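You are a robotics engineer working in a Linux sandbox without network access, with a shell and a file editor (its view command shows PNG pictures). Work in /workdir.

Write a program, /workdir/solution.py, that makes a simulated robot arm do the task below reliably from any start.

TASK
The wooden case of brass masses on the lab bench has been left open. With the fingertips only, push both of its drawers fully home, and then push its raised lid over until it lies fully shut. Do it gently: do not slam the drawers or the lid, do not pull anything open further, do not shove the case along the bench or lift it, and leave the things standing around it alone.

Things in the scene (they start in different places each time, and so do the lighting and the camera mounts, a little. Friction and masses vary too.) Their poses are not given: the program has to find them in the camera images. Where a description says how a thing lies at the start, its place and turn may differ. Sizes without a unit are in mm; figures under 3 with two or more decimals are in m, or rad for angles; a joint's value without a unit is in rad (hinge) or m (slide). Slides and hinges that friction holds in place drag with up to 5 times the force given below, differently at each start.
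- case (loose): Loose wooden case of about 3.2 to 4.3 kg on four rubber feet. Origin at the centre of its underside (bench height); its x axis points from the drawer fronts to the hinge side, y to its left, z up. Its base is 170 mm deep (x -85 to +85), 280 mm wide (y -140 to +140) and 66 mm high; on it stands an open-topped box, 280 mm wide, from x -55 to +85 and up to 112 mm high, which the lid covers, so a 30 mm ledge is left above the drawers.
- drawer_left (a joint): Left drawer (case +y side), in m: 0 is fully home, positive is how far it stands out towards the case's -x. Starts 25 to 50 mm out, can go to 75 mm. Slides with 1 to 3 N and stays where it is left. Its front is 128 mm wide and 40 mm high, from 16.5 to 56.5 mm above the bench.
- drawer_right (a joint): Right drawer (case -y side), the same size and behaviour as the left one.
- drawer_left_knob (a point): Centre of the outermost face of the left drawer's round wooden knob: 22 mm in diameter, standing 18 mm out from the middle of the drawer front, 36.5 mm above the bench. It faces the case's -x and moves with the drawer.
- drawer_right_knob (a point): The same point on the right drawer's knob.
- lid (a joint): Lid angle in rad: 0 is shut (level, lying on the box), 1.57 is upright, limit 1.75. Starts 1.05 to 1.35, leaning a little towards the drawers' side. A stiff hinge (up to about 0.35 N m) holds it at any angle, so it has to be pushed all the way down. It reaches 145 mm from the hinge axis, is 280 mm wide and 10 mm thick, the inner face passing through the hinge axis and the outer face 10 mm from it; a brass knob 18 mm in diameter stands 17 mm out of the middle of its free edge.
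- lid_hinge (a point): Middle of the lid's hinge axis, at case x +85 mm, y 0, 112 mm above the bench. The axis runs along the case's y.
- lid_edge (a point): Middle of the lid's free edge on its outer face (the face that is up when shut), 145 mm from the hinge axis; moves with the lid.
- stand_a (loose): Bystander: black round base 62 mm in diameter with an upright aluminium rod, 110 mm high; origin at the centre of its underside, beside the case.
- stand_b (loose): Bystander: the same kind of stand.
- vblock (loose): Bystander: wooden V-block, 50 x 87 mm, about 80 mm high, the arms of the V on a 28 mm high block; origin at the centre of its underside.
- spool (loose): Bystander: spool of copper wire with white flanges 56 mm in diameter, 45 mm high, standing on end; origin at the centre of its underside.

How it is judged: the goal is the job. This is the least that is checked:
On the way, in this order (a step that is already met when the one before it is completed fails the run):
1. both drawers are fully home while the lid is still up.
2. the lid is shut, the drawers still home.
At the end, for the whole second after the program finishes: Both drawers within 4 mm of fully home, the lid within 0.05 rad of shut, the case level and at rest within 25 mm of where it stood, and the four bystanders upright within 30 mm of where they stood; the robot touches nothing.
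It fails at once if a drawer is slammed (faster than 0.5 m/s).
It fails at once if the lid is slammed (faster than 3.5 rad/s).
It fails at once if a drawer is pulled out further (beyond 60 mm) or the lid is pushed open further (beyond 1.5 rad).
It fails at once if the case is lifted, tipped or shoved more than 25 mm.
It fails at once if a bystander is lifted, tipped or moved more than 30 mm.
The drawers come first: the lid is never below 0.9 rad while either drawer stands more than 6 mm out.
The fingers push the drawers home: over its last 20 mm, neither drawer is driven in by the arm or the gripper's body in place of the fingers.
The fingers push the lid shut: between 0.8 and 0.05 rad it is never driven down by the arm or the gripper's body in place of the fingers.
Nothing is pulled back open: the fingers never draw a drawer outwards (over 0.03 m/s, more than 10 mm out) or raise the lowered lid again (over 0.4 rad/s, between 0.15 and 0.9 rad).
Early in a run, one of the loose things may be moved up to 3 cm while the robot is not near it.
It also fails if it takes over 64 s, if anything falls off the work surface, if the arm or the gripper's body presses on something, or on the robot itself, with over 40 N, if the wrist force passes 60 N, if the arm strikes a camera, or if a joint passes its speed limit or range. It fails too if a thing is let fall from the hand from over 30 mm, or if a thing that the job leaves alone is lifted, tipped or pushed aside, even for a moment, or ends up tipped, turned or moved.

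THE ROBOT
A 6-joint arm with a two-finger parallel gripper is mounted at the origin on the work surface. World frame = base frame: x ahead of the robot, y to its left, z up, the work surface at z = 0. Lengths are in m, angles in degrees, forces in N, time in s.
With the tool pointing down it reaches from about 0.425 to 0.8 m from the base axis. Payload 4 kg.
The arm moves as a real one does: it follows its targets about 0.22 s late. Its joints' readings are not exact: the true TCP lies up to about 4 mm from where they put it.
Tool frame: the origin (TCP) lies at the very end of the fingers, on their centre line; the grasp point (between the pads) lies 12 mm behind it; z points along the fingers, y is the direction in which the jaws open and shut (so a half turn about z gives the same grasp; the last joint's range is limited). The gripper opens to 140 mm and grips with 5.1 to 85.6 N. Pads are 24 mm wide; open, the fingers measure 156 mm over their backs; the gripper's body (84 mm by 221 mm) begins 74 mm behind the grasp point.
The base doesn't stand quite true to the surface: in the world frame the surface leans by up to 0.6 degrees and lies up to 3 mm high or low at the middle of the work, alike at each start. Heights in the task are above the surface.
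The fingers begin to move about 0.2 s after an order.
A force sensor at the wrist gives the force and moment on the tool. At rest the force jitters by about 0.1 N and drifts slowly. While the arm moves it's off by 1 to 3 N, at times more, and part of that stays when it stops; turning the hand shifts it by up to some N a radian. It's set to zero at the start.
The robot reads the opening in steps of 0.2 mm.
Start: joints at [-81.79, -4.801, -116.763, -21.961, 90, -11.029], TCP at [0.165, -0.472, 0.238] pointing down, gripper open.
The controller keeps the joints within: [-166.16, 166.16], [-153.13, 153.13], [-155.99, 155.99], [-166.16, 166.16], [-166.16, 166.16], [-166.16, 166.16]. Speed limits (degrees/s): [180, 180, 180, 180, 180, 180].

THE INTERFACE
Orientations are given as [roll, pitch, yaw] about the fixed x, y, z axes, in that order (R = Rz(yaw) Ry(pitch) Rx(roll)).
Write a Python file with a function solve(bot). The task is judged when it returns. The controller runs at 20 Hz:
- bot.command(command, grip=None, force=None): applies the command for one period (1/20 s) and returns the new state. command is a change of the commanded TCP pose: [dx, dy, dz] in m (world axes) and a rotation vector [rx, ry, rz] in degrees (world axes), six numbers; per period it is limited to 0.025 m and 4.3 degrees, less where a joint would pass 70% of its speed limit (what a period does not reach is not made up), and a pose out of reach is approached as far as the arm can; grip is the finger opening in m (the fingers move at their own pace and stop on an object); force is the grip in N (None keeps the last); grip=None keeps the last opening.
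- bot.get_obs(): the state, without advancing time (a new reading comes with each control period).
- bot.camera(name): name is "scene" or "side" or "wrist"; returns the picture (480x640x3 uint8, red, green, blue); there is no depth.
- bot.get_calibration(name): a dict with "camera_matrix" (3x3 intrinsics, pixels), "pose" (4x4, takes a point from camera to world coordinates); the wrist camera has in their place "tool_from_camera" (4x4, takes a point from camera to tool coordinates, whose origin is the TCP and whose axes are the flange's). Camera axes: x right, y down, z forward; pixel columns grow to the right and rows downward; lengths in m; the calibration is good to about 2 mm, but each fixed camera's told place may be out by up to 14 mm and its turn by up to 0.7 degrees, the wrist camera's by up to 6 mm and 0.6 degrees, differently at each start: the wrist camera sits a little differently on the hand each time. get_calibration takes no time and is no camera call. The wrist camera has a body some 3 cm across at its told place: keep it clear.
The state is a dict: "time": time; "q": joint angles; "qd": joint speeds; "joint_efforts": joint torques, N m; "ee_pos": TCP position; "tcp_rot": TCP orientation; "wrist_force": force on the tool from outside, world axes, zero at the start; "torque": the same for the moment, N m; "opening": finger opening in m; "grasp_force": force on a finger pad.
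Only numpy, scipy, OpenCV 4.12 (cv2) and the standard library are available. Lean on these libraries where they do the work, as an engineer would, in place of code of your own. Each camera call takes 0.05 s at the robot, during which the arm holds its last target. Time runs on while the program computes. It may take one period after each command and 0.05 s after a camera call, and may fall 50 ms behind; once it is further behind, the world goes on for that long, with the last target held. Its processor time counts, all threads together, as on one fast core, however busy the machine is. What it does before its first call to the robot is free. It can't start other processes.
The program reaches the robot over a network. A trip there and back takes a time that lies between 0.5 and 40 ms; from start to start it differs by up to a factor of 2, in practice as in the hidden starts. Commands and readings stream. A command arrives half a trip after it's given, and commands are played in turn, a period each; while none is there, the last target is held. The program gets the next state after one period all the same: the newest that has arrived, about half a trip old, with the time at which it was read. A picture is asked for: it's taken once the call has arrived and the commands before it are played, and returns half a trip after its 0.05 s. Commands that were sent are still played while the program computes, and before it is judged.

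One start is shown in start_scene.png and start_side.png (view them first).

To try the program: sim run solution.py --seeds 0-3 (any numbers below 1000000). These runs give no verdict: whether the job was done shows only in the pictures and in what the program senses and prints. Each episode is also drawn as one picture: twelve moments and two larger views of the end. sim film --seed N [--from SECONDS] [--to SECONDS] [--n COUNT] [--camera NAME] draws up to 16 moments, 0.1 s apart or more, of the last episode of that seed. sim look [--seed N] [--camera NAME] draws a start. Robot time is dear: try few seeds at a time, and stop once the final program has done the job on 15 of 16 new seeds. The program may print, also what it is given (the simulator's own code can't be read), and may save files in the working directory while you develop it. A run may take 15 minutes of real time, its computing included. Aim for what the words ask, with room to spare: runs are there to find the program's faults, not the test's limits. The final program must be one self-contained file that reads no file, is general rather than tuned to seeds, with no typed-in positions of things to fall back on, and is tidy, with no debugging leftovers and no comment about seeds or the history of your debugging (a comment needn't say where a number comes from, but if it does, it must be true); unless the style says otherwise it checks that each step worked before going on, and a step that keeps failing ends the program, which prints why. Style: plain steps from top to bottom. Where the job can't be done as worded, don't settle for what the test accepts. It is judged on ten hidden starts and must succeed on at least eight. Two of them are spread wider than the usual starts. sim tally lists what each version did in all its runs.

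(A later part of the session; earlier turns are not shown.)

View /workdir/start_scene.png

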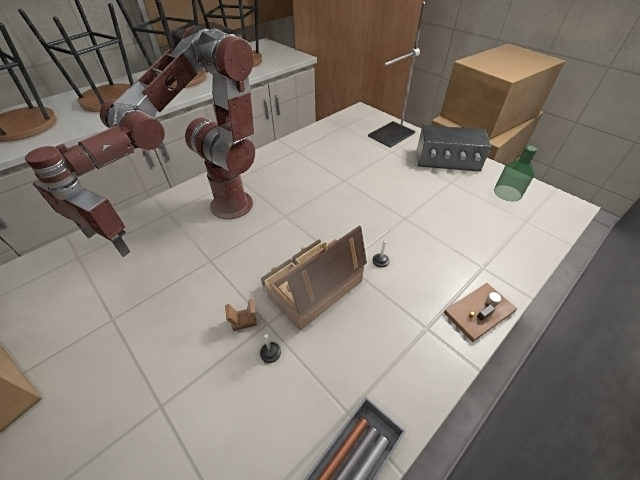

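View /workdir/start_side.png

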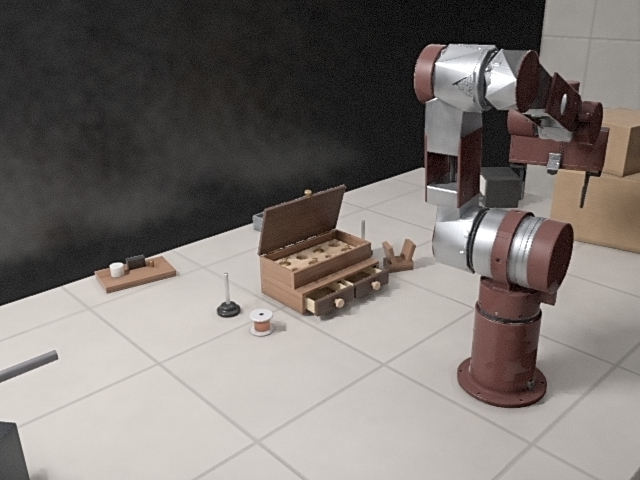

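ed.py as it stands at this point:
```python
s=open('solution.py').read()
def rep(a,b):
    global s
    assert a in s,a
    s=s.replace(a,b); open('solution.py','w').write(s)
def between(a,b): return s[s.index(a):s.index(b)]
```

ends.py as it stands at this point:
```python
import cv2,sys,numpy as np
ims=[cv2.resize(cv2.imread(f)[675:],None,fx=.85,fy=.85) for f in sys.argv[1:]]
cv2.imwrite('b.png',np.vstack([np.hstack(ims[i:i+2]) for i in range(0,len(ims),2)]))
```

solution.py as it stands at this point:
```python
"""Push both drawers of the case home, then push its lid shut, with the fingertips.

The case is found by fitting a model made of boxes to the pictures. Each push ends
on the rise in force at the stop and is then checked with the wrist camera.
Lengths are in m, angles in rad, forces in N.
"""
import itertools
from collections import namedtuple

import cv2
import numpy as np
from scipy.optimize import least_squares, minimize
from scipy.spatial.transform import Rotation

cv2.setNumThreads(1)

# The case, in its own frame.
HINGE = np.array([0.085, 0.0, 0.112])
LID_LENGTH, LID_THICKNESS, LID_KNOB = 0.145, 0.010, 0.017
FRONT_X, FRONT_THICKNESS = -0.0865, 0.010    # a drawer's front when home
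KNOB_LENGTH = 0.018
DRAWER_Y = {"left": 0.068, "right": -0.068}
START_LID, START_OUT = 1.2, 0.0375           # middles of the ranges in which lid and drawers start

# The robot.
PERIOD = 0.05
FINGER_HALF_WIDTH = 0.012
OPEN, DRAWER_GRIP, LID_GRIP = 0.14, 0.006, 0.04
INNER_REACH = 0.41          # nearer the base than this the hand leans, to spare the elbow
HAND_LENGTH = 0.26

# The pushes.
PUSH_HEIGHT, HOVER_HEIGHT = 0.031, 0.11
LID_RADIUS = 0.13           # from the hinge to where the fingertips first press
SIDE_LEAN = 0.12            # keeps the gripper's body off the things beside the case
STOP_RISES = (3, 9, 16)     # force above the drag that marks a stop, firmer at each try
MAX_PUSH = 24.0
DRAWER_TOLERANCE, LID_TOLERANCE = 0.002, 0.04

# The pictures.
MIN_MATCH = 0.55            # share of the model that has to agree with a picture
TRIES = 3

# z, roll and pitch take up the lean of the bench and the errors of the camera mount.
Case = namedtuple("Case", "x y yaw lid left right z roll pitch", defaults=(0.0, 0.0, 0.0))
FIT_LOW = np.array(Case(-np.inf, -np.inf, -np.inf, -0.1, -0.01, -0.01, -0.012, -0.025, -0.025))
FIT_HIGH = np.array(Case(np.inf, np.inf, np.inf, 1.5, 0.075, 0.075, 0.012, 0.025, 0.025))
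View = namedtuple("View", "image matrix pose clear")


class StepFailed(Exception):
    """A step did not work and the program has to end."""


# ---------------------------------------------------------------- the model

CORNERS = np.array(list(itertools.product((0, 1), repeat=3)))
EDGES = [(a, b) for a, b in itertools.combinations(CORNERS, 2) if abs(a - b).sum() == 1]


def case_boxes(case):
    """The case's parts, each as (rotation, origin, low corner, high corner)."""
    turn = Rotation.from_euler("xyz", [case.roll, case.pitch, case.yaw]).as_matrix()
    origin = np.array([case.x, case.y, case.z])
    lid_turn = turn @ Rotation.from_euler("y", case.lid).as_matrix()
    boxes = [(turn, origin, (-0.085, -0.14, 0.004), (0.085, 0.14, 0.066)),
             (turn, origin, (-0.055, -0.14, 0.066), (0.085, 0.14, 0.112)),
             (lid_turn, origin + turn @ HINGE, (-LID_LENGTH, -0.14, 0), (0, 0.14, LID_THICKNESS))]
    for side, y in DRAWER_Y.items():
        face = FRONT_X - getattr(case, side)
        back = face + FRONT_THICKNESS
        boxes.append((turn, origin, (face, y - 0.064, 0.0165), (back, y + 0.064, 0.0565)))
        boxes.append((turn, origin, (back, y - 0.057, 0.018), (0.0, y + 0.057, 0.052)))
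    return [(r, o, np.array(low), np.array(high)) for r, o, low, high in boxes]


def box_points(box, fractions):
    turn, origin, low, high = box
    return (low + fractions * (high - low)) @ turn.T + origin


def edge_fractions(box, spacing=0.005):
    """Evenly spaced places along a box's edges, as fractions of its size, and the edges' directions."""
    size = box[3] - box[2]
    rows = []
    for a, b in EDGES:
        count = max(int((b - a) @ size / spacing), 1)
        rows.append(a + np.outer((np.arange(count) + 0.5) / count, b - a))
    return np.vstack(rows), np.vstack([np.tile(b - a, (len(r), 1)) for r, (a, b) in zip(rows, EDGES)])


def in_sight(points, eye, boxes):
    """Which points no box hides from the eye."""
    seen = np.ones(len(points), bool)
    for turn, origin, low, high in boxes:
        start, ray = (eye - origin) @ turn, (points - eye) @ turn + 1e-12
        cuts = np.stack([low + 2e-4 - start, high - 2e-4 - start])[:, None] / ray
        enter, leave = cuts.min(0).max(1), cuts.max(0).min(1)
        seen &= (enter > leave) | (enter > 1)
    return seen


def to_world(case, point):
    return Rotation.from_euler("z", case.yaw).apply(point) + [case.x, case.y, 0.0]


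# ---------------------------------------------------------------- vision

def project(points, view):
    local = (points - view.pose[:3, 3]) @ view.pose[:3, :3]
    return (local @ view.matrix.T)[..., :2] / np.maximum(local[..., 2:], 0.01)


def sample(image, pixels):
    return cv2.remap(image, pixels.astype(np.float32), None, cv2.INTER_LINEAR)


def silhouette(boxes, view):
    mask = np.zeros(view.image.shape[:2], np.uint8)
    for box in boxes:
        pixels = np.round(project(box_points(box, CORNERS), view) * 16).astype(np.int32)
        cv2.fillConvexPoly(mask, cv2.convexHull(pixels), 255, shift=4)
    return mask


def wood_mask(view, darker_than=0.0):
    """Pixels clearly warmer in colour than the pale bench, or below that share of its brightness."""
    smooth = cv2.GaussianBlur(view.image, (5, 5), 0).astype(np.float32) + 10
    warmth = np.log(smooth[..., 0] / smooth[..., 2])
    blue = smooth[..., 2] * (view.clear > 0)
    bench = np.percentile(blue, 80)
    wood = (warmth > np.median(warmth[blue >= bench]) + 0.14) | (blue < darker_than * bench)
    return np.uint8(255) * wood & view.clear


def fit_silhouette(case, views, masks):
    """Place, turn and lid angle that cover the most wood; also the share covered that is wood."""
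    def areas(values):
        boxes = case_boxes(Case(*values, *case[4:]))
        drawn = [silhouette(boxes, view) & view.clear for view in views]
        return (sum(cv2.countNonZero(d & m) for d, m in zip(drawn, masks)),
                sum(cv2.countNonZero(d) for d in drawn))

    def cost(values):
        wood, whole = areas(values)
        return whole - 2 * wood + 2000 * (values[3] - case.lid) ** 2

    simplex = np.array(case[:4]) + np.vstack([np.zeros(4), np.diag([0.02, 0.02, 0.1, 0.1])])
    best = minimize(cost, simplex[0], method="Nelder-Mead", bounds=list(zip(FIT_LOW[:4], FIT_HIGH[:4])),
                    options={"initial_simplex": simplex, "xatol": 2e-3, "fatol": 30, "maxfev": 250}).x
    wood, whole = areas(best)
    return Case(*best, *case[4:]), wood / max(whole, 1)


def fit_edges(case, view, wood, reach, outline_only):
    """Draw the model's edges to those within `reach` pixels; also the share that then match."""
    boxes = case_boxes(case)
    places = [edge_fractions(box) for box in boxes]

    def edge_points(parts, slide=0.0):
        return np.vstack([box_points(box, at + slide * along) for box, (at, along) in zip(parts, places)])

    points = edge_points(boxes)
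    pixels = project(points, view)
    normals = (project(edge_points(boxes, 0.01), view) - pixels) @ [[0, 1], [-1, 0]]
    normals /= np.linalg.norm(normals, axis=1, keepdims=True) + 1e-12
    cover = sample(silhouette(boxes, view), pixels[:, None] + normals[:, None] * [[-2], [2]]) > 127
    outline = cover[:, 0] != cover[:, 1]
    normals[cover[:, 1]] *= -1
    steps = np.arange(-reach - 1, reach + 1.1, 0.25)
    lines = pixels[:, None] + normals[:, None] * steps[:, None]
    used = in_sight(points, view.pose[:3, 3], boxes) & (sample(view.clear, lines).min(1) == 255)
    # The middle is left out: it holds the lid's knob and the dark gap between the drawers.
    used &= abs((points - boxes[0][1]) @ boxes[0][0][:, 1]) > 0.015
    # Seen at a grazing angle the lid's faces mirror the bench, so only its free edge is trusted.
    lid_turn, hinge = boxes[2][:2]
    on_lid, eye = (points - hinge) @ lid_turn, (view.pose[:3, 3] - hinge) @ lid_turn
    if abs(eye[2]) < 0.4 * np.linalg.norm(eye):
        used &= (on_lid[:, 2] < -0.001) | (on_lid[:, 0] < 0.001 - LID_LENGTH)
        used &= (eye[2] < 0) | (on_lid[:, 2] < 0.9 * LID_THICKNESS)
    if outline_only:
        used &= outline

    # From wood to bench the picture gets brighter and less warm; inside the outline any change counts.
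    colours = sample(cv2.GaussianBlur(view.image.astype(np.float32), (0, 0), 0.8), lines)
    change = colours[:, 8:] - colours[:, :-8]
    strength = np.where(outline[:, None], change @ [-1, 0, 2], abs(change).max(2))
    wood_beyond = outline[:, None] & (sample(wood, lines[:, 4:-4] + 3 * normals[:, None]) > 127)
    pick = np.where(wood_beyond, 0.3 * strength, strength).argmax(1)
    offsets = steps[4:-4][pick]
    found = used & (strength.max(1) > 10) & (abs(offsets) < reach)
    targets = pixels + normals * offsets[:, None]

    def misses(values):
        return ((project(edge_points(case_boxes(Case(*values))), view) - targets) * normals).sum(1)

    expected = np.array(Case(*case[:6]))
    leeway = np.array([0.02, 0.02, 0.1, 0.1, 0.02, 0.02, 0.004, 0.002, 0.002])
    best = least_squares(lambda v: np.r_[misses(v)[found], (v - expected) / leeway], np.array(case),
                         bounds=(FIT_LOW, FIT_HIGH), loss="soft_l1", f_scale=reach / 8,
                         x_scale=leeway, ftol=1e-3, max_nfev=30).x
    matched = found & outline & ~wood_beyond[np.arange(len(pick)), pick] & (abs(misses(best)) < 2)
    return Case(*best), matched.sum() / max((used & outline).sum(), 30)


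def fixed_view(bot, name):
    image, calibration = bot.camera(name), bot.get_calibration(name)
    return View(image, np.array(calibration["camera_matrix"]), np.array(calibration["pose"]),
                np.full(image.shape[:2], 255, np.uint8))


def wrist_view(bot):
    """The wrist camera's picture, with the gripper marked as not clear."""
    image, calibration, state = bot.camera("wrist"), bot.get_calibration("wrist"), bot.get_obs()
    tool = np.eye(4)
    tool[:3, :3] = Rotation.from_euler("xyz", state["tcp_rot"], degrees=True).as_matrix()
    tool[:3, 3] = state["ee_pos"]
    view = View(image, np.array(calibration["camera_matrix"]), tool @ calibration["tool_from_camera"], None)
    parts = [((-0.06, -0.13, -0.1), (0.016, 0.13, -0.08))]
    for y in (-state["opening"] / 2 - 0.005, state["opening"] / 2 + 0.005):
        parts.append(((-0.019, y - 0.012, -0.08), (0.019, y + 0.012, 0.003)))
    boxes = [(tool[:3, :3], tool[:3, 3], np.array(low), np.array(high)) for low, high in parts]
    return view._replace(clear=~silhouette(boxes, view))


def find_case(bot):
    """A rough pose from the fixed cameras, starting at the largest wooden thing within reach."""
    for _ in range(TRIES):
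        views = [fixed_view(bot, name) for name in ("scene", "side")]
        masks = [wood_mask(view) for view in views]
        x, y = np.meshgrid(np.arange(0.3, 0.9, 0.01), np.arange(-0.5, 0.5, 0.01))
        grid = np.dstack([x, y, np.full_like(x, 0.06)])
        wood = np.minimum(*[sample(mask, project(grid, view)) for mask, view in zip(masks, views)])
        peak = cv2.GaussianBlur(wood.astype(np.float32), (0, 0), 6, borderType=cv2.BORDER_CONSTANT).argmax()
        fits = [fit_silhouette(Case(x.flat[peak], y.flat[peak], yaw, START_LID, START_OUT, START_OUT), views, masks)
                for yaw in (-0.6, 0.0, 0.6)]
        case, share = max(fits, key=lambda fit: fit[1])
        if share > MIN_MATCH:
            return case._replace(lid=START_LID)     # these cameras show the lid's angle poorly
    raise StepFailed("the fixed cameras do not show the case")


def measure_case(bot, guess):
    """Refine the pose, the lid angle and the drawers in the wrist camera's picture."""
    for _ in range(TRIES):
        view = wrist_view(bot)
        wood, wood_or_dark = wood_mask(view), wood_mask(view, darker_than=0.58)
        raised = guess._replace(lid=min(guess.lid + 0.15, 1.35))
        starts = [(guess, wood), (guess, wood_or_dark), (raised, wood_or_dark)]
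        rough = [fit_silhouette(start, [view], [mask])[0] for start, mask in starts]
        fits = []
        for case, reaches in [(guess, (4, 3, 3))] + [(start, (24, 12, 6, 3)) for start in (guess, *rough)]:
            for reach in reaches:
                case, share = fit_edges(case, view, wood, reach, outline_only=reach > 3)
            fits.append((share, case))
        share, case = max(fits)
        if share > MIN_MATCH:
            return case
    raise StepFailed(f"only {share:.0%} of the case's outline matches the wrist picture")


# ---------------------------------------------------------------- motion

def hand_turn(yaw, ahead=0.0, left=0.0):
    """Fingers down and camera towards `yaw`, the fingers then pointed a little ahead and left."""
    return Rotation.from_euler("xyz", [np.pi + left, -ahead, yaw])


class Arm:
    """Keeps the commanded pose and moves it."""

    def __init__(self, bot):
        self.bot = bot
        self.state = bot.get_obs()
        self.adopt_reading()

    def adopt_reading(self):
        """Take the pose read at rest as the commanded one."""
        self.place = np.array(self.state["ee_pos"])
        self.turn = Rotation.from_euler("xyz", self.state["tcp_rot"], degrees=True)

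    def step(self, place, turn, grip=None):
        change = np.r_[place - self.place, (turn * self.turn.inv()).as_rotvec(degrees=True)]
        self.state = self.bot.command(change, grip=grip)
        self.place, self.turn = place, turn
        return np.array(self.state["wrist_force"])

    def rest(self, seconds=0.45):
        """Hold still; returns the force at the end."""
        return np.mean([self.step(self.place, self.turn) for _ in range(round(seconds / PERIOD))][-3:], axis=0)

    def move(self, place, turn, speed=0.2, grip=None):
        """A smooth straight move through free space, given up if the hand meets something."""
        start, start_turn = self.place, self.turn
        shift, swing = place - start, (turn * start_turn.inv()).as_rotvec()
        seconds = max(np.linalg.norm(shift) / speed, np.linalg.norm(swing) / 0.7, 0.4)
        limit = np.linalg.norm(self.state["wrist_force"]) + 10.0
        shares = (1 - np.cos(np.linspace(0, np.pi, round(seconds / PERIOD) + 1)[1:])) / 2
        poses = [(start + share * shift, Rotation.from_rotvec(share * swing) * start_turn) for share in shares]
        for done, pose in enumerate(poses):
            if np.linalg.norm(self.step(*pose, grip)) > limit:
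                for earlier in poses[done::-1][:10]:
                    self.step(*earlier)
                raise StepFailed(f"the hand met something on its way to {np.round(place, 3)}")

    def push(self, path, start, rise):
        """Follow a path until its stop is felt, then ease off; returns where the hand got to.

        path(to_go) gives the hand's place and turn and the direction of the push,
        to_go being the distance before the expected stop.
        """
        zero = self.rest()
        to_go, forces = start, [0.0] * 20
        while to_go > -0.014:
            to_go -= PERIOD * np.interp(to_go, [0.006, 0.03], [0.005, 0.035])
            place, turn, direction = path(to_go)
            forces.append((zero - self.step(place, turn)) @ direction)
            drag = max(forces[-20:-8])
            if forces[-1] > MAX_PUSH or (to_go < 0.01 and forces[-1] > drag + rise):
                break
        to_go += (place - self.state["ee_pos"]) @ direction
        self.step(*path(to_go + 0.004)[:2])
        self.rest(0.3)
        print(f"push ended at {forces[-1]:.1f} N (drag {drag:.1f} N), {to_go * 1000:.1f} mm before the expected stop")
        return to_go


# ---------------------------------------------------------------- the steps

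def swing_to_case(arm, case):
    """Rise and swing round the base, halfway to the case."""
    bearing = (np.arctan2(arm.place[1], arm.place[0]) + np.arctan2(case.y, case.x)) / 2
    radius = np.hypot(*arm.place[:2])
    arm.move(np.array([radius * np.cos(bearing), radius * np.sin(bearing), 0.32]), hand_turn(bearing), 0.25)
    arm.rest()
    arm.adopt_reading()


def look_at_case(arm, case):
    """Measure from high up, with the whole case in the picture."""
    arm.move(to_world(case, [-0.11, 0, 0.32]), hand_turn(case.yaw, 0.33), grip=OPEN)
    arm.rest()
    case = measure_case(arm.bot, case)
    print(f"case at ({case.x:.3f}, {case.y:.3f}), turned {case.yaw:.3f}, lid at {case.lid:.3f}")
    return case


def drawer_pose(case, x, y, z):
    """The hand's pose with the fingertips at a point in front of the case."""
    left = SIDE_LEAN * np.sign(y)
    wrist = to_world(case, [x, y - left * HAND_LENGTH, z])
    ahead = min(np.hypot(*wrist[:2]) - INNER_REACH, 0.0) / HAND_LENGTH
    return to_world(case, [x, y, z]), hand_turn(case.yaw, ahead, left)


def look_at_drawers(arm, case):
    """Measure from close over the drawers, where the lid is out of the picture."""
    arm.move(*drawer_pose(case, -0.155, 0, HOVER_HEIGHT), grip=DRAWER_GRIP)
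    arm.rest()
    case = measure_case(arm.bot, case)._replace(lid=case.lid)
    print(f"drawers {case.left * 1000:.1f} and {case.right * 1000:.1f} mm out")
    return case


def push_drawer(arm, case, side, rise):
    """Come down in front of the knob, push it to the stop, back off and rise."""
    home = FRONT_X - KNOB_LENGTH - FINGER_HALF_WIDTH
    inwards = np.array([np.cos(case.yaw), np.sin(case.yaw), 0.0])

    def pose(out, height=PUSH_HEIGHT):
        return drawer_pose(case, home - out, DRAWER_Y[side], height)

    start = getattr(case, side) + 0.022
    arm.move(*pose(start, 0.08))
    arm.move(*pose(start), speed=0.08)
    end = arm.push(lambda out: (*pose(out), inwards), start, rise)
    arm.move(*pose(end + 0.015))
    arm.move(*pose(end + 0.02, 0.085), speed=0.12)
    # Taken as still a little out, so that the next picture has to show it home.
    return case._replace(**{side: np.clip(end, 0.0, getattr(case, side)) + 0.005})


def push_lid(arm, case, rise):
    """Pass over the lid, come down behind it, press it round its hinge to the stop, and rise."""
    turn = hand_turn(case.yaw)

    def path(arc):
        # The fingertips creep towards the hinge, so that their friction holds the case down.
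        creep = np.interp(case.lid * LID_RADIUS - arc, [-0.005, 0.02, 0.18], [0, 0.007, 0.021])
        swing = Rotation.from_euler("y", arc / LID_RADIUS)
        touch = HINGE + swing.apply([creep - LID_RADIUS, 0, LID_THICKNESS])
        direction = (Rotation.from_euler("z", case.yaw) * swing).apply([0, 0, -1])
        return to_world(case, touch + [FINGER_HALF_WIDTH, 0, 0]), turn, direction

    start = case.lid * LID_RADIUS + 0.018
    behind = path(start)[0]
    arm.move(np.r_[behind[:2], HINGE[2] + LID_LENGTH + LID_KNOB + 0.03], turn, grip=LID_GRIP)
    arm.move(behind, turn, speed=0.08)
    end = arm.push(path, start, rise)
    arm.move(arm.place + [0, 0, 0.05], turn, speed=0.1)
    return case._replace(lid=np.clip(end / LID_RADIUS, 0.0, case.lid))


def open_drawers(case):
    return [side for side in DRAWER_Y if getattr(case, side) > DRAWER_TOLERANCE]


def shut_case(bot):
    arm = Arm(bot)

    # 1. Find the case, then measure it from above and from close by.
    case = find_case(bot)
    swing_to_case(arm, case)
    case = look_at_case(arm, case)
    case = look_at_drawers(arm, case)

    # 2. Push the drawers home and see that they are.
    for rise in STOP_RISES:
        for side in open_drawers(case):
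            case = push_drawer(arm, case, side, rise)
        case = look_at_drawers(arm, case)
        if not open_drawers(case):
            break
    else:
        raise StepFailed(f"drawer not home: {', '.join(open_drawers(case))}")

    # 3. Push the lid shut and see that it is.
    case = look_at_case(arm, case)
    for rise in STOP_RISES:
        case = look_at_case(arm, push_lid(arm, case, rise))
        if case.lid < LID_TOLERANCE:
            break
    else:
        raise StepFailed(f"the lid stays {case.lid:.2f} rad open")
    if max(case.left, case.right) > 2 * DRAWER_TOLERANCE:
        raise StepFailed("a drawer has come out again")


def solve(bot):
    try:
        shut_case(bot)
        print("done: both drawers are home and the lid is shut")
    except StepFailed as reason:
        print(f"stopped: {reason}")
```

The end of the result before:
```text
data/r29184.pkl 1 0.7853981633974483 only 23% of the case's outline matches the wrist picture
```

```bash
cd /workdir; python3 - <<'E'
from ed import *
rep('''has to end."""
''','''has to end."""


class NoMatch(StepFailed):
    """The model could not be fitted to the wrist camera's picture."""
''')
rep('raise StepFailed(f"only','raise NoMatch(f"only')
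rep('''    case = look_at_drawers(arm, case)

    # 2.''','''    try:
        case = look_at_drawers(arm, case)
    except NoMatch:     # it may have been moved between the two looks
        case = look_at_drawers(arm, look_at_case(arm, case))

    # 2.''')
E
sim run solution.py --seeds 300-307; python3 ends.py pics/film_*_30[0-7].png
```

View /workdir/b.png

```text
seed 300: ran (39.24 s, 3.39 s of it while the program computed)
  peaks (forces smoothed over 0.04 s; joint_speed as a share of its limit): {'wrist_N': 21.9, 'joint_speed': 0.49}
  printed:
    case at (0.605, 0.055), turned -0.293, lid at 1.185
    drawers 46.7 and 27.5 mm out
    push ended at 8.8 N (drag 4.8 N), -2.9 mm before the expected stop
    push ended at 8.0 N (drag 3.0 N), -2.3 mm before the expected stop
    drawers 0.5 and 0.3 mm out
    case at (0.606, 0.055), turned -0.290, lid at 1.192
    push ended at 14.0 N (drag 8.8 N), -0.7 mm before the expected stop
    case at (0.606, 0.055), turned -0.291, lid at -0.003
    done: both drawers are home and the lid is shut
seed 301: ran (39.67 s, 3.32 s of it while the program computed)
  peaks (forces smoothed over 0.04 s; joint_speed as a share of its limit): {'wrist_N': 19.65, 'joint_speed': 0.48}
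  printed:
    case at (0.624, -0.040), turned 0.451, lid at 1.270
    drawers 38.1 and 41.2 mm out
    push ended at 6.3 N (drag 3.1 N), -2.2 mm before the expected stop
    push ended at 9.0 N (drag 6.0 N), -1.6 mm before the expected stop
    drawers 0.6 and 0.3 mm out
    case at (0.624, -0.040), turned 0.451, lid at 1.275
    push ended at 14.3 N (drag 9.4 N), -1.1 mm before the expected stop
    case at (0.624, -0.039), turned 0.450, lid at -0.011
    done: both drawers are home and the lid is shut
seed 302: ran (39.67 s, 3.31 s of it while the program computed)
  peaks (forces smoothed over 0.04 s; joint_speed as a share of its limit): {'wrist_N': 17.35, 'joint_speed': 0.54}
  printed:
    case at (0.609, -0.009), turned 0.033, lid at 1.219
    drawers 34.3 and 30.1 mm out
    push ended at 8.3 N (drag 4.0 N), -6.5 mm before the expected stop
    push ended at 8.1 N (drag 4.0 N), -6.0 mm before the expected stop
    drawers -0.1 and -0.5 mm out
    case at (0.609, -0.009), turned 0.034, lid at 1.225
    push ended at 9.8 N (drag 5.6 N), -0.5 mm before the expected stop
    case at (0.609, -0.009), turned 0.031, lid at -0.003
    done: both drawers are home and the lid is shut
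seed 303: ran (36.19 s, 3.35 s of it while the program computed)
  peaks (forces smoothed over 0.04 s; joint_speed as a share of its limit): {'wrist_N': 20.37, 'joint_speed': 0.56}
  printed:
    case at (0.616, -0.142), turned -0.271, lid at 1.082
    drawers 33.2 and 35.9 mm out
    push ended at 10.2 N (drag 7.2 N), 2.5 mm before the expected stop
    push ended at 9.6 N (drag 5.3 N), 2.8 mm before the expected stop
    drawers -0.4 and -1.2 mm out
    case at (0.617, -0.142), turned -0.271, lid at 1.089
    push ended at 12.8 N (drag 9.6 N), -1.5 mm before the expected stop
    case at (0.616, -0.142), turned -0.272, lid at 0.011
    done: both drawers are home and the lid is shut
seed 304: ran (36.94 s, 3.39 s of it while the program computed)
  peaks (forces smoothed over 0.04 s; joint_speed as a share of its limit): {'wrist_N': 20.07, 'joint_speed': 0.49}
  printed:
    case at (0.563, 0.146), turned 0.091, lid at 1.181
    drawers 46.0 and 41.9 mm out
    push ended at 8.0 N (drag 4.0 N), 3.9 mm before the expected stop
    push ended at 9.0 N (drag 4.8 N), 4.3 mm before the expected stop
    drawers 0.6 and 0.6 mm out
    case at (0.564, 0.146), turned 0.092, lid at 1.187
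    push ended at 12.6 N (drag 9.2 N), -0.5 mm before the expected stop
    case at (0.563, 0.146), turned 0.092, lid at 0.000
    done: both drawers are home and the lid is shut
seed 305: ran (37.08 s, 3.38 s of it while the program computed)
  peaks (forces smoothed over 0.04 s; joint_speed as a share of its limit): {'wrist_N': 22.16, 'joint_speed': 0.5}
  printed:
    case at (0.589, 0.007), turned 0.232, lid at 1.128
    drawers 26.6 and 43.1 mm out
    push ended at 7.1 N (drag 3.4 N), -0.9 mm before the expected stop
    push ended at 6.9 N (drag 2.2 N), 0.7 mm before the expected stop
    drawers 0.1 and -0.0 mm out
    case at (0.591, 0.007), turned 0.231, lid at 1.133
    push ended at 13.7 N (drag 9.5 N), -0.7 mm before the expected stop
    case at (0.590, 0.007), turned 0.231, lid at -0.012
    done: both drawers are home and the lid is shut
seed 306: ran (38.37 s, 3.26 s of it while the program computed)
  peaks (forces smoothed over 0.04 s; joint_speed as a share of its limit): {'wrist_N': 23.01, 'joint_speed': 0.5}
  printed:
    case at (0.587, 0.048), turned 0.194, lid at 1.102
    drawers 49.9 and 42.3 mm out
    push ended at 7.2 N (drag 2.1 N), -1.9 mm before the expected stop
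    push ended at 10.4 N (drag 6.6 N), -1.4 mm before the expected stop
    drawers 0.2 and 0.2 mm out
    case at (0.587, 0.048), turned 0.192, lid at 1.103
    push ended at 13.7 N (drag 8.9 N), -0.5 mm before the expected stop
    case at (0.586, 0.048), turned 0.193, lid at 0.007
    done: both drawers are home and the lid is shut
seed 307: ran (36.08 s, 3.45 s of it while the program computed)
  peaks (forces smoothed over 0.04 s; joint_speed as a share of its limit): {'wrist_N': 21.92, 'joint_speed': 0.51}
  printed:
    case at (0.601, -0.031), turned 0.220, lid at 1.087
    drawers 42.0 and 40.6 mm out
    push ended at 7.8 N (drag 4.4 N), 2.1 mm before the expected stop
    push ended at 9.3 N (drag 6.0 N), 4.5 mm before the expected stop
    drawers -0.2 and -0.3 mm out
    case at (0.600, -0.032), turned 0.219, lid at 1.085
    push ended at 12.7 N (drag 9.2 N), -0.8 mm before the expected stop
    case at (0.600, -0.031), turned 0.221, lid at -0.023
    done: both drawers are home and the lid is shut
seed 300 drawn, picture: /workdir/pics/film_36_300.png
seed 301 drawn, picture: /workdir/pics/film_36_301.png
seed 302 drawn, picture: /workdir/pics/film_36_302.png
seed 303 drawn, picture: /workdir/pics/film_36_303.png
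seed 304 drawn, picture: /workdir/pics/film_36_304.png
seed 305 drawn, picture: /workdir/pics/film_36_305.png
seed 306 drawn, picture: /workdir/pics/film_36_306.png
seed 307 drawn, picture: /workdir/pics/film_36_307.png
8 run
```

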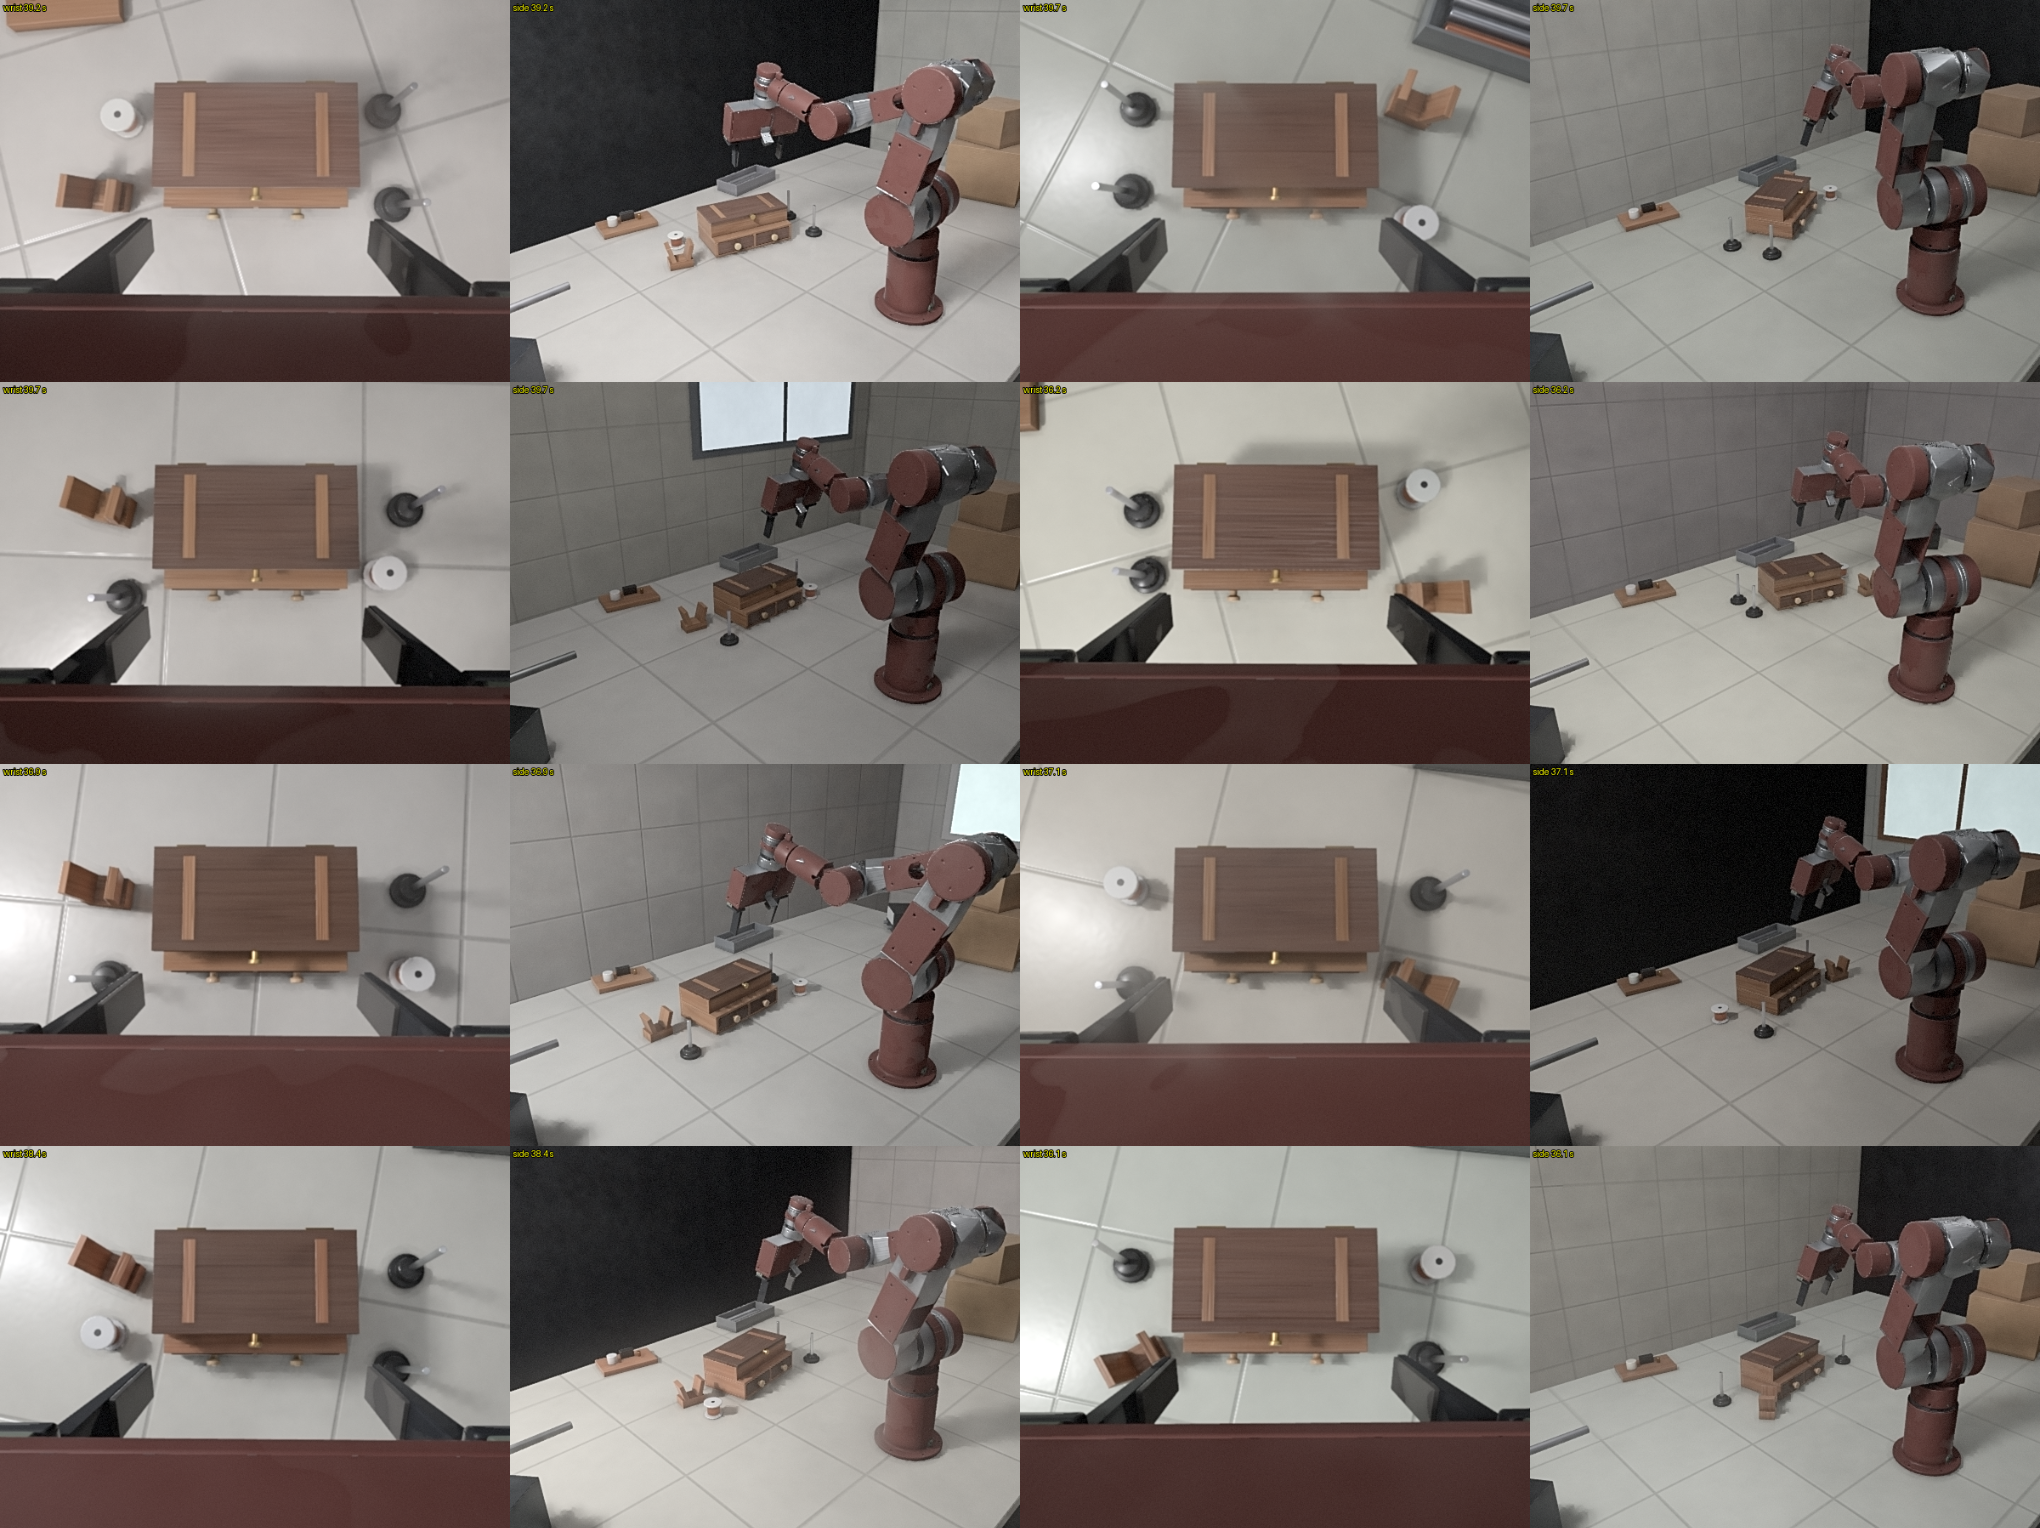

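```bash
cd /workdir; sim run solution.py --seeds 308-315; python3 ends.py $(ls pics/film_*_30[89].png pics/film_*_31[0-5].png); cp $(sim film --seed 304 --from 8 --to 34 --n 16 --camera side | grep -o '/workdir/[^ ]*png') a.png; sim tally | tail -30
```

View /workdir/b.png

View /workdir/a.png

```text
seed 308: ran (35.68 s, 3.34 s of it while the program computed)
  peaks (forces smoothed over 0.04 s; joint_speed as a share of its limit): {'wrist_N': 17.01, 'joint_speed': 0.58}
  printed:
    case at (0.636, -0.003), turned -0.009, lid at 1.227
    drawers 29.9 and 47.9 mm out
    push ended at 9.7 N (drag 5.2 N), 5.4 mm before the expected stop
    push ended at 10.5 N (drag 6.2 N), 6.7 mm before the expected stop
    drawers 0.5 and 0.1 mm out
    case at (0.637, -0.003), turned -0.010, lid at 1.232
    push ended at 12.9 N (drag 9.6 N), -0.7 mm before the expected stop
    case at (0.636, -0.003), turned -0.008, lid at -0.006
    done: both drawers are home and the lid is shut
seed 309: ran (37.34 s, 3.18 s of it while the program computed)
  peaks (forces smoothed over 0.04 s; joint_speed as a share of its limit): {'wrist_N': 20.16, 'joint_speed': 0.51}
  printed:
    case at (0.614, -0.071), turned 0.193, lid at 1.342
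    drawers 49.7 and 36.3 mm out
    push ended at 8.3 N (drag 5.0 N), 2.5 mm before the expected stop
    push ended at 9.8 N (drag 6.5 N), 2.8 mm before the expected stop
    drawers 0.6 and 0.4 mm out
    case at (0.615, -0.071), turned 0.192, lid at 1.344
    push ended at 12.0 N (drag 6.1 N), -1.0 mm before the expected stop
    case at (0.614, -0.071), turned 0.193, lid at 0.003
    done: both drawers are home and the lid is shut
seed 310: ran (36.77 s, 3.38 s of it while the program computed)
  peaks (forces smoothed over 0.04 s; joint_speed as a share of its limit): {'wrist_N': 19.48, 'joint_speed': 0.49}
  printed:
    case at (0.537, 0.186), turned 0.296, lid at 1.276
    drawers 28.1 and 32.2 mm out
    push ended at 5.7 N (drag 1.9 N), 1.6 mm before the expected stop
    push ended at 11.9 N (drag 7.6 N), 2.4 mm before the expected stop
    drawers -0.2 and -0.4 mm out
    case at (0.539, 0.186), turned 0.296, lid at 1.280
    push ended at 8.3 N (drag 3.2 N), 0.1 mm before the expected stop
    case at (0.538, 0.187), turned 0.296, lid at -0.009
    done: both drawers are home and the lid is shut
seed 311: ran (38.08 s, 3.38 s of it while the program computed)
  peaks (forces smoothed over 0.04 s; joint_speed as a share of its limit): {'wrist_N': 21.61, 'joint_speed': 0.52}
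  printed:
    case at (0.632, 0.004), turned 0.318, lid at 1.224
    drawers 48.7 and 44.9 mm out
    push ended at 8.2 N (drag 3.5 N), 1.4 mm before the expected stop
    push ended at 8.9 N (drag 5.4 N), 2.0 mm before the expected stop
    drawers 0.4 and 0.2 mm out
    case at (0.632, 0.004), turned 0.317, lid at 1.229
    push ended at 15.0 N (drag 10.2 N), -0.9 mm before the expected stop
    case at (0.631, 0.003), turned 0.316, lid at -0.019
    done: both drawers are home and the lid is shut
seed 312: ran (37.58 s, 3.38 s of it while the program computed)
  peaks (forces smoothed over 0.04 s; joint_speed as a share of its limit): {'wrist_N': 19.95, 'joint_speed': 0.51}
  printed:
    case at (0.590, -0.094), turned -0.323, lid at 1.189
    drawers 32.0 and 26.9 mm out
    push ended at 8.2 N (drag 3.7 N), -0.8 mm before the expected stop
    push ended at 10.8 N (drag 6.3 N), -0.1 mm before the expected stop
    drawers 0.3 and -0.6 mm out
    case at (0.590, -0.094), turned -0.324, lid at 1.190
    push ended at 12.8 N (drag 8.7 N), -1.5 mm before the expected stop
    case at (0.590, -0.094), turned -0.322, lid at -0.002
    done: both drawers are home and the lid is shut
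seed 313: ran (35.72 s, 3.28 s of it while the program computed)
  peaks (forces smoothed over 0.04 s; joint_speed as a share of its limit): {'wrist_N': 19.68, 'joint_speed': 0.56}
  printed:
    case at (0.620, -0.099), turned 0.034, lid at 1.182
    drawers 31.2 and 35.8 mm out
    push ended at 10.3 N (drag 5.5 N), 3.1 mm before the expected stop
    push ended at 8.4 N (drag 4.4 N), 4.8 mm before the expected stop
    drawers 0.4 and -0.2 mm out
    case at (0.620, -0.099), turned 0.034, lid at 1.187
    push ended at 13.6 N (drag 8.4 N), -1.4 mm before the expected stop
    case at (0.620, -0.099), turned 0.034, lid at -0.011
    done: both drawers are home and the lid is shut
seed 314: ran (37.73 s, 3.29 s of it while the program computed)
  peaks (forces smoothed over 0.04 s; joint_speed as a share of its limit): {'wrist_N': 21.3, 'joint_speed': 0.5}
  printed:
    case at (0.571, 0.078), turned -0.009, lid at 1.215
    drawers 46.1 and 39.4 mm out
    push ended at 12.8 N (drag 7.7 N), 1.9 mm before the expected stop
    push ended at 12.6 N (drag 7.6 N), 2.4 mm before the expected stop
    drawers 0.9 and 0.6 mm out
    case at (0.572, 0.078), turned -0.010, lid at 1.220
    push ended at 12.4 N (drag 9.3 N), -0.5 mm before the expected stop
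    case at (0.571, 0.078), turned -0.009, lid at 0.001
    done: both drawers are home and the lid is shut
seed 315: ran (39.65 s, 3.41 s of it while the program computed)
  peaks (forces smoothed over 0.04 s; joint_speed as a share of its limit): {'wrist_N': 21.36, 'joint_speed': 0.51}
  printed:
    case at (0.588, 0.091), turned 0.386, lid at 1.302
    drawers 45.7 and 38.3 mm out
    push ended at 9.3 N (drag 3.6 N), -2.8 mm before the expected stop
    push ended at 9.6 N (drag 5.2 N), -2.1 mm before the expected stop
    drawers 0.5 and 0.3 mm out
    case at (0.588, 0.091), turned 0.387, lid at 1.304
    push ended at 12.0 N (drag 7.9 N), -0.5 mm before the expected stop
    case at (0.589, 0.091), turned 0.387, lid at -0.015
    done: both drawers are home and the lid is shut
seed 308 drawn, picture: /workdir/pics/film_44_308.png
seed 309 drawn, picture: /workdir/pics/film_44_309.png
seed 310 drawn, picture: /workdir/pics/film_44_310.png
seed 311 drawn, picture: /workdir/pics/film_44_311.png
seed 312 drawn, picture: /workdir/pics/film_44_312.png
seed 313 drawn, picture: /workdir/pics/film_44_313.png
seed 314 drawn, picture: /workdir/pics/film_44_314.png
seed 315 drawn, picture: /workdir/pics/film_44_315.png
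8 run
version 1, probe.py: 1 runs, on seeds 1; peak wrist force 0 N, highest fall 0 mm, largest shift of a thing to be left alone 0 mm
version 2, probe.py: 1 runs, on seeds 1; peak wrist force 2 N, highest fall 0 mm, largest shift of a thing to be left alone 0 mm
version 3, dev.py: 1 runs, on seeds 1; peak wrist force 28 N, highest fall 0 mm, largest shift of a thing to be left alone 0 mm
version 4, dev.py: 2 runs, on seeds 1-2; peak wrist force 21 N, highest fall 0 mm, largest shift of a thing to be left alone 0 mm
version 5, short.py: 1 runs, on seeds 3; peak wrist force 35 N, highest fall 0 mm, largest shift of a thing to be left alone 0 mm
version 6, dev.py: 4 runs, on seeds 4-7; peak wrist force 22 N, highest fall 0 mm, largest shift of a thing to be left alone 0 mm
version 7, solution.py: 8 runs, on seeds 100-107; peak wrist force 23 N, highest fall 0 mm, largest shift of a thing to be left alone 0 mm
version 8, dev.py: 1 runs, on seeds 106; peak wrist force 14 N, highest fall 0 mm, largest shift of a thing to be left alone 0 mm
version 9, solution.py: 8 runs, on seeds 200-207; peak wrist force 24 N, highest fall 0 mm, largest shift of a thing to be left alone 0 mm
version 10, dev.py: 1 runs, on seeds 207; peak wrist force 15 N, highest fall 0 mm, largest shift of a thing to be left alone 0 mm
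version 11, solution.py as it stands: 16 runs, on seeds 300-315; peak wrist force 23 N, highest fall 0 mm, largest shift of a thing to be left alone 0 mm
```

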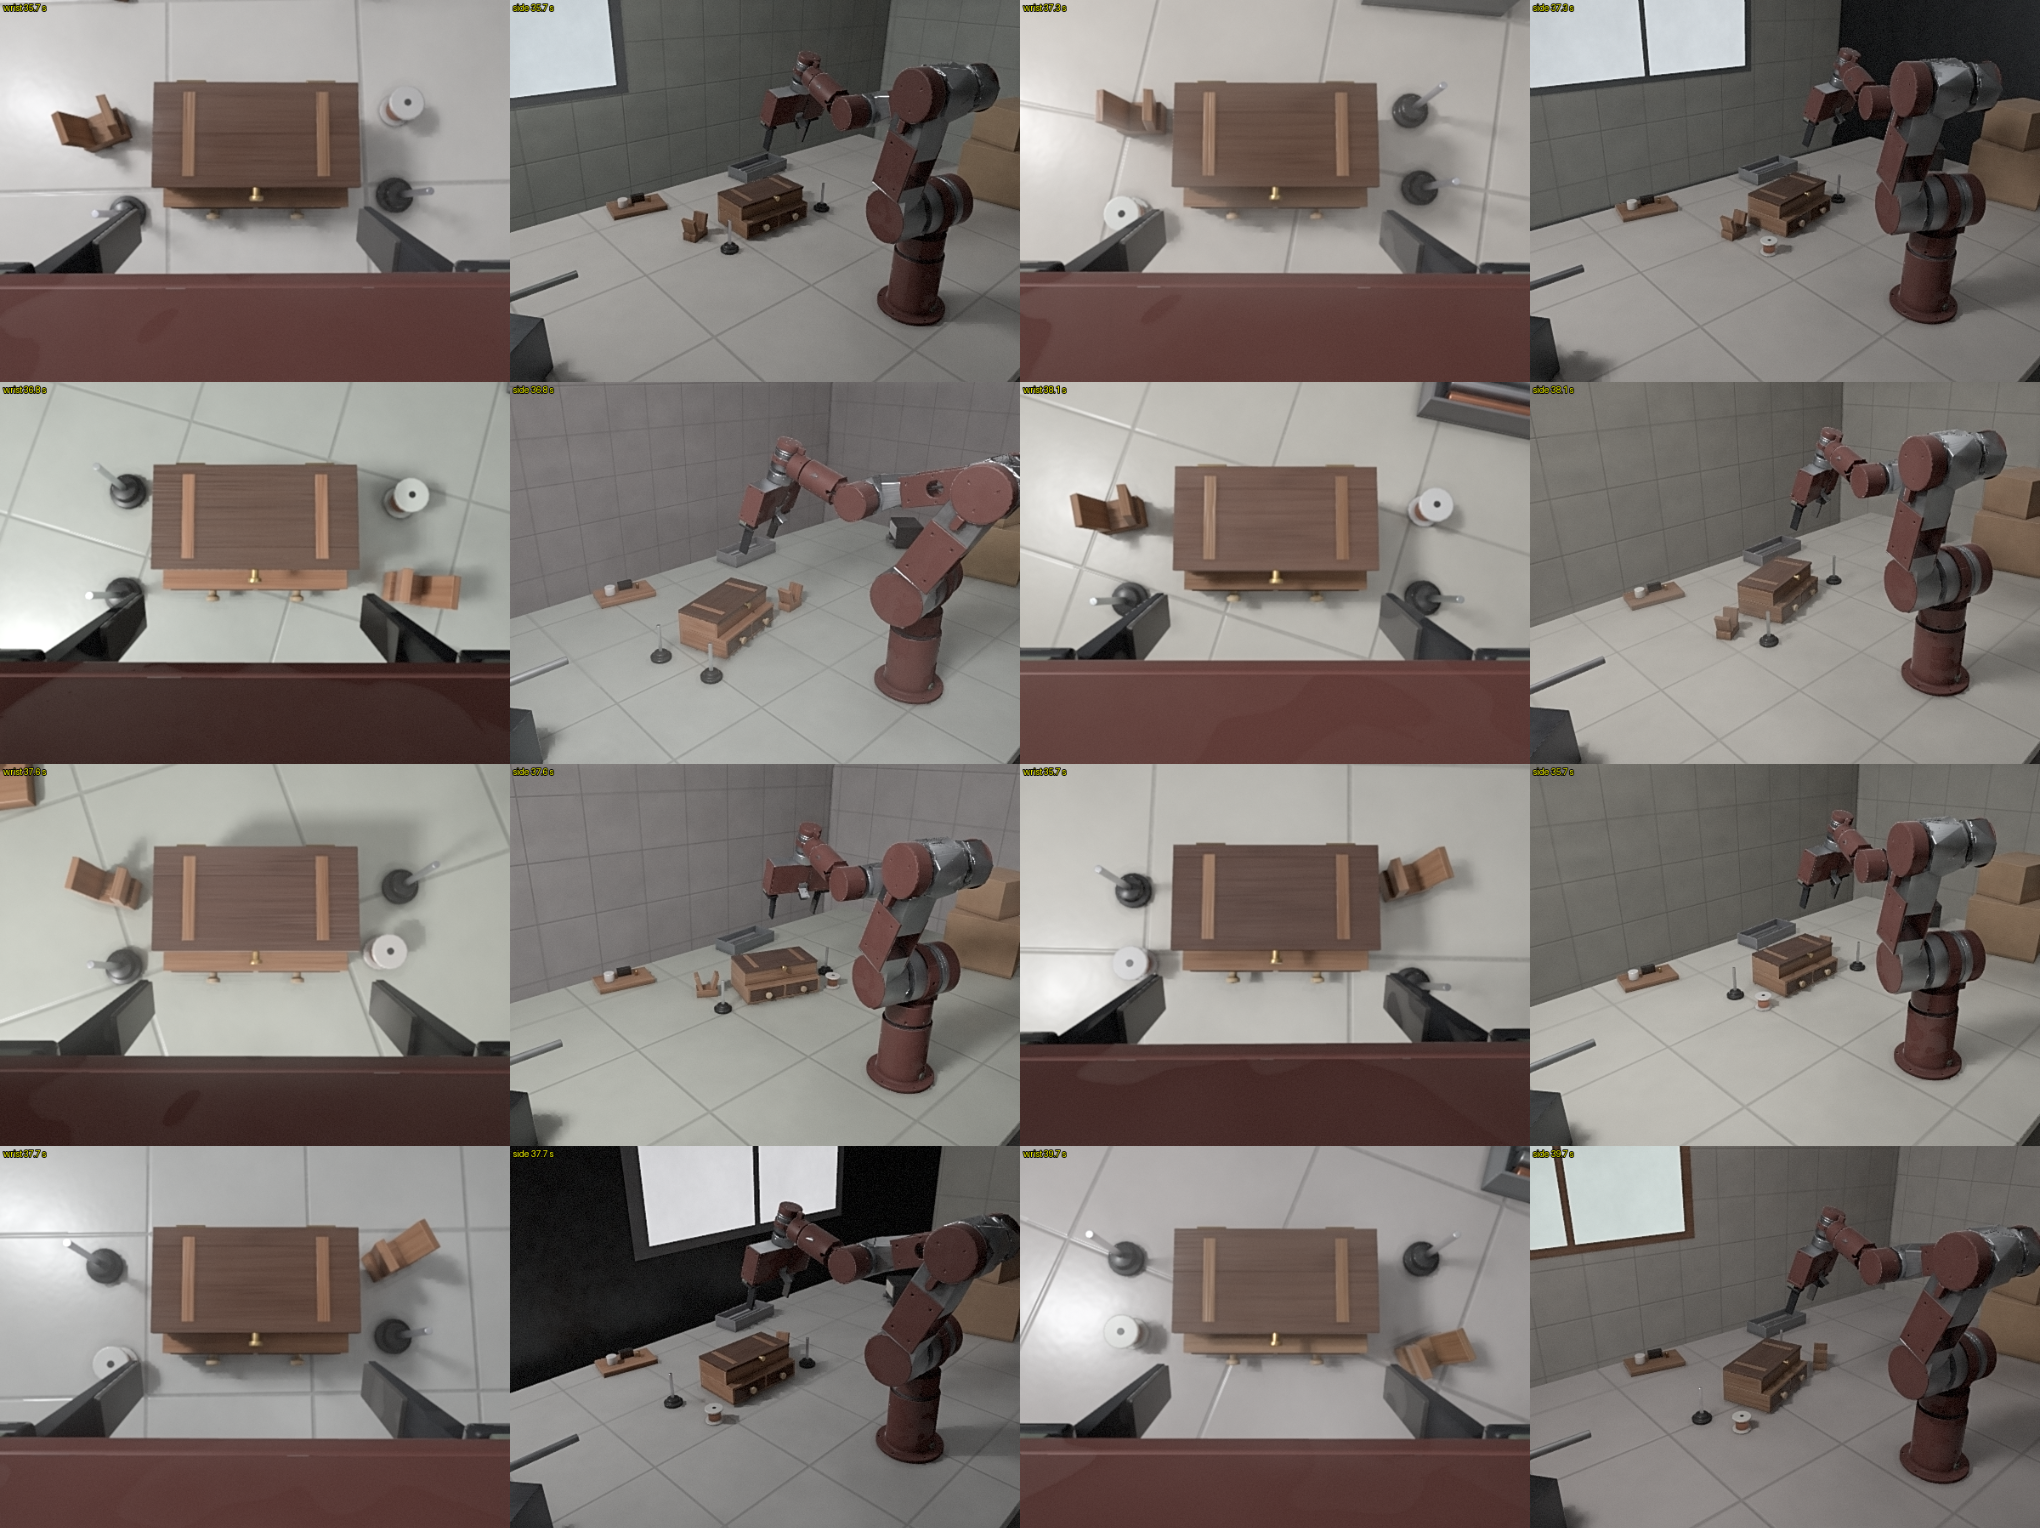

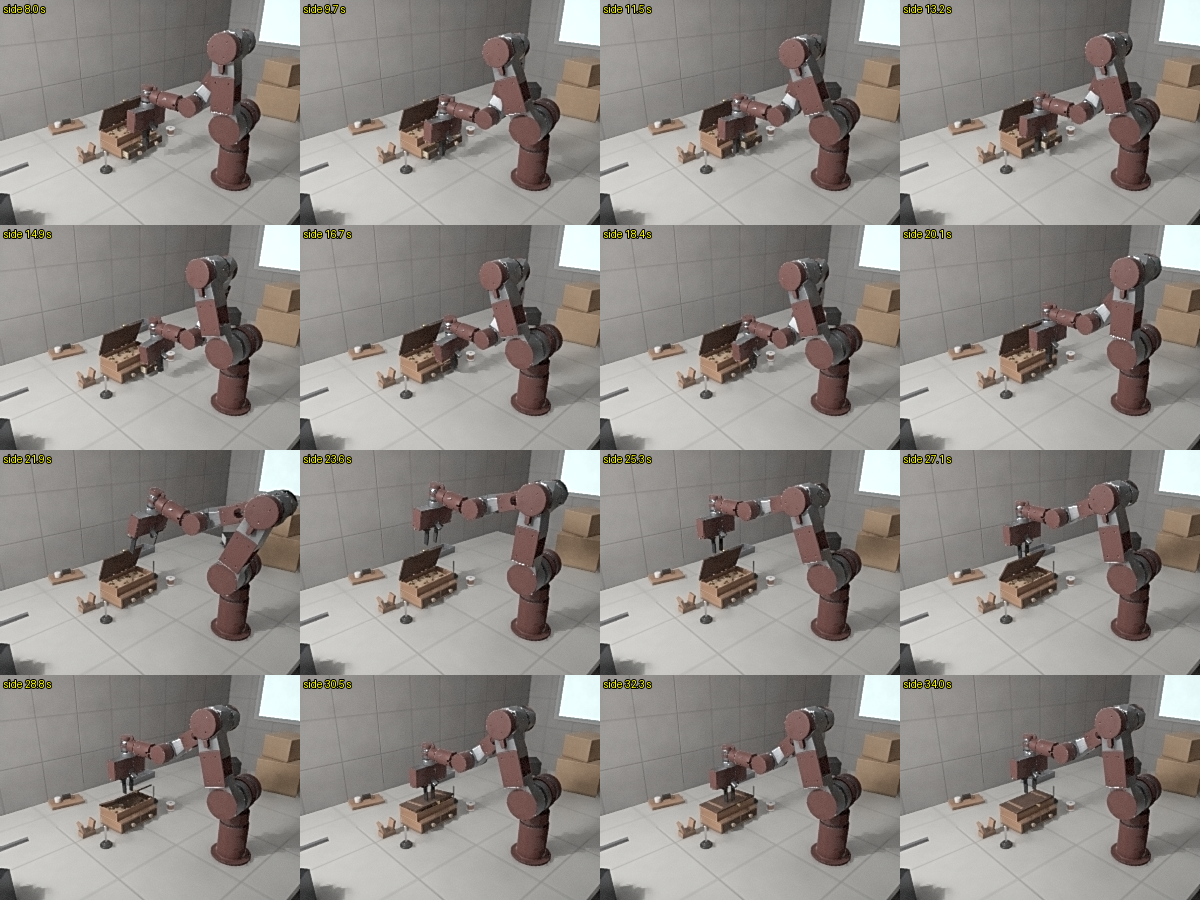

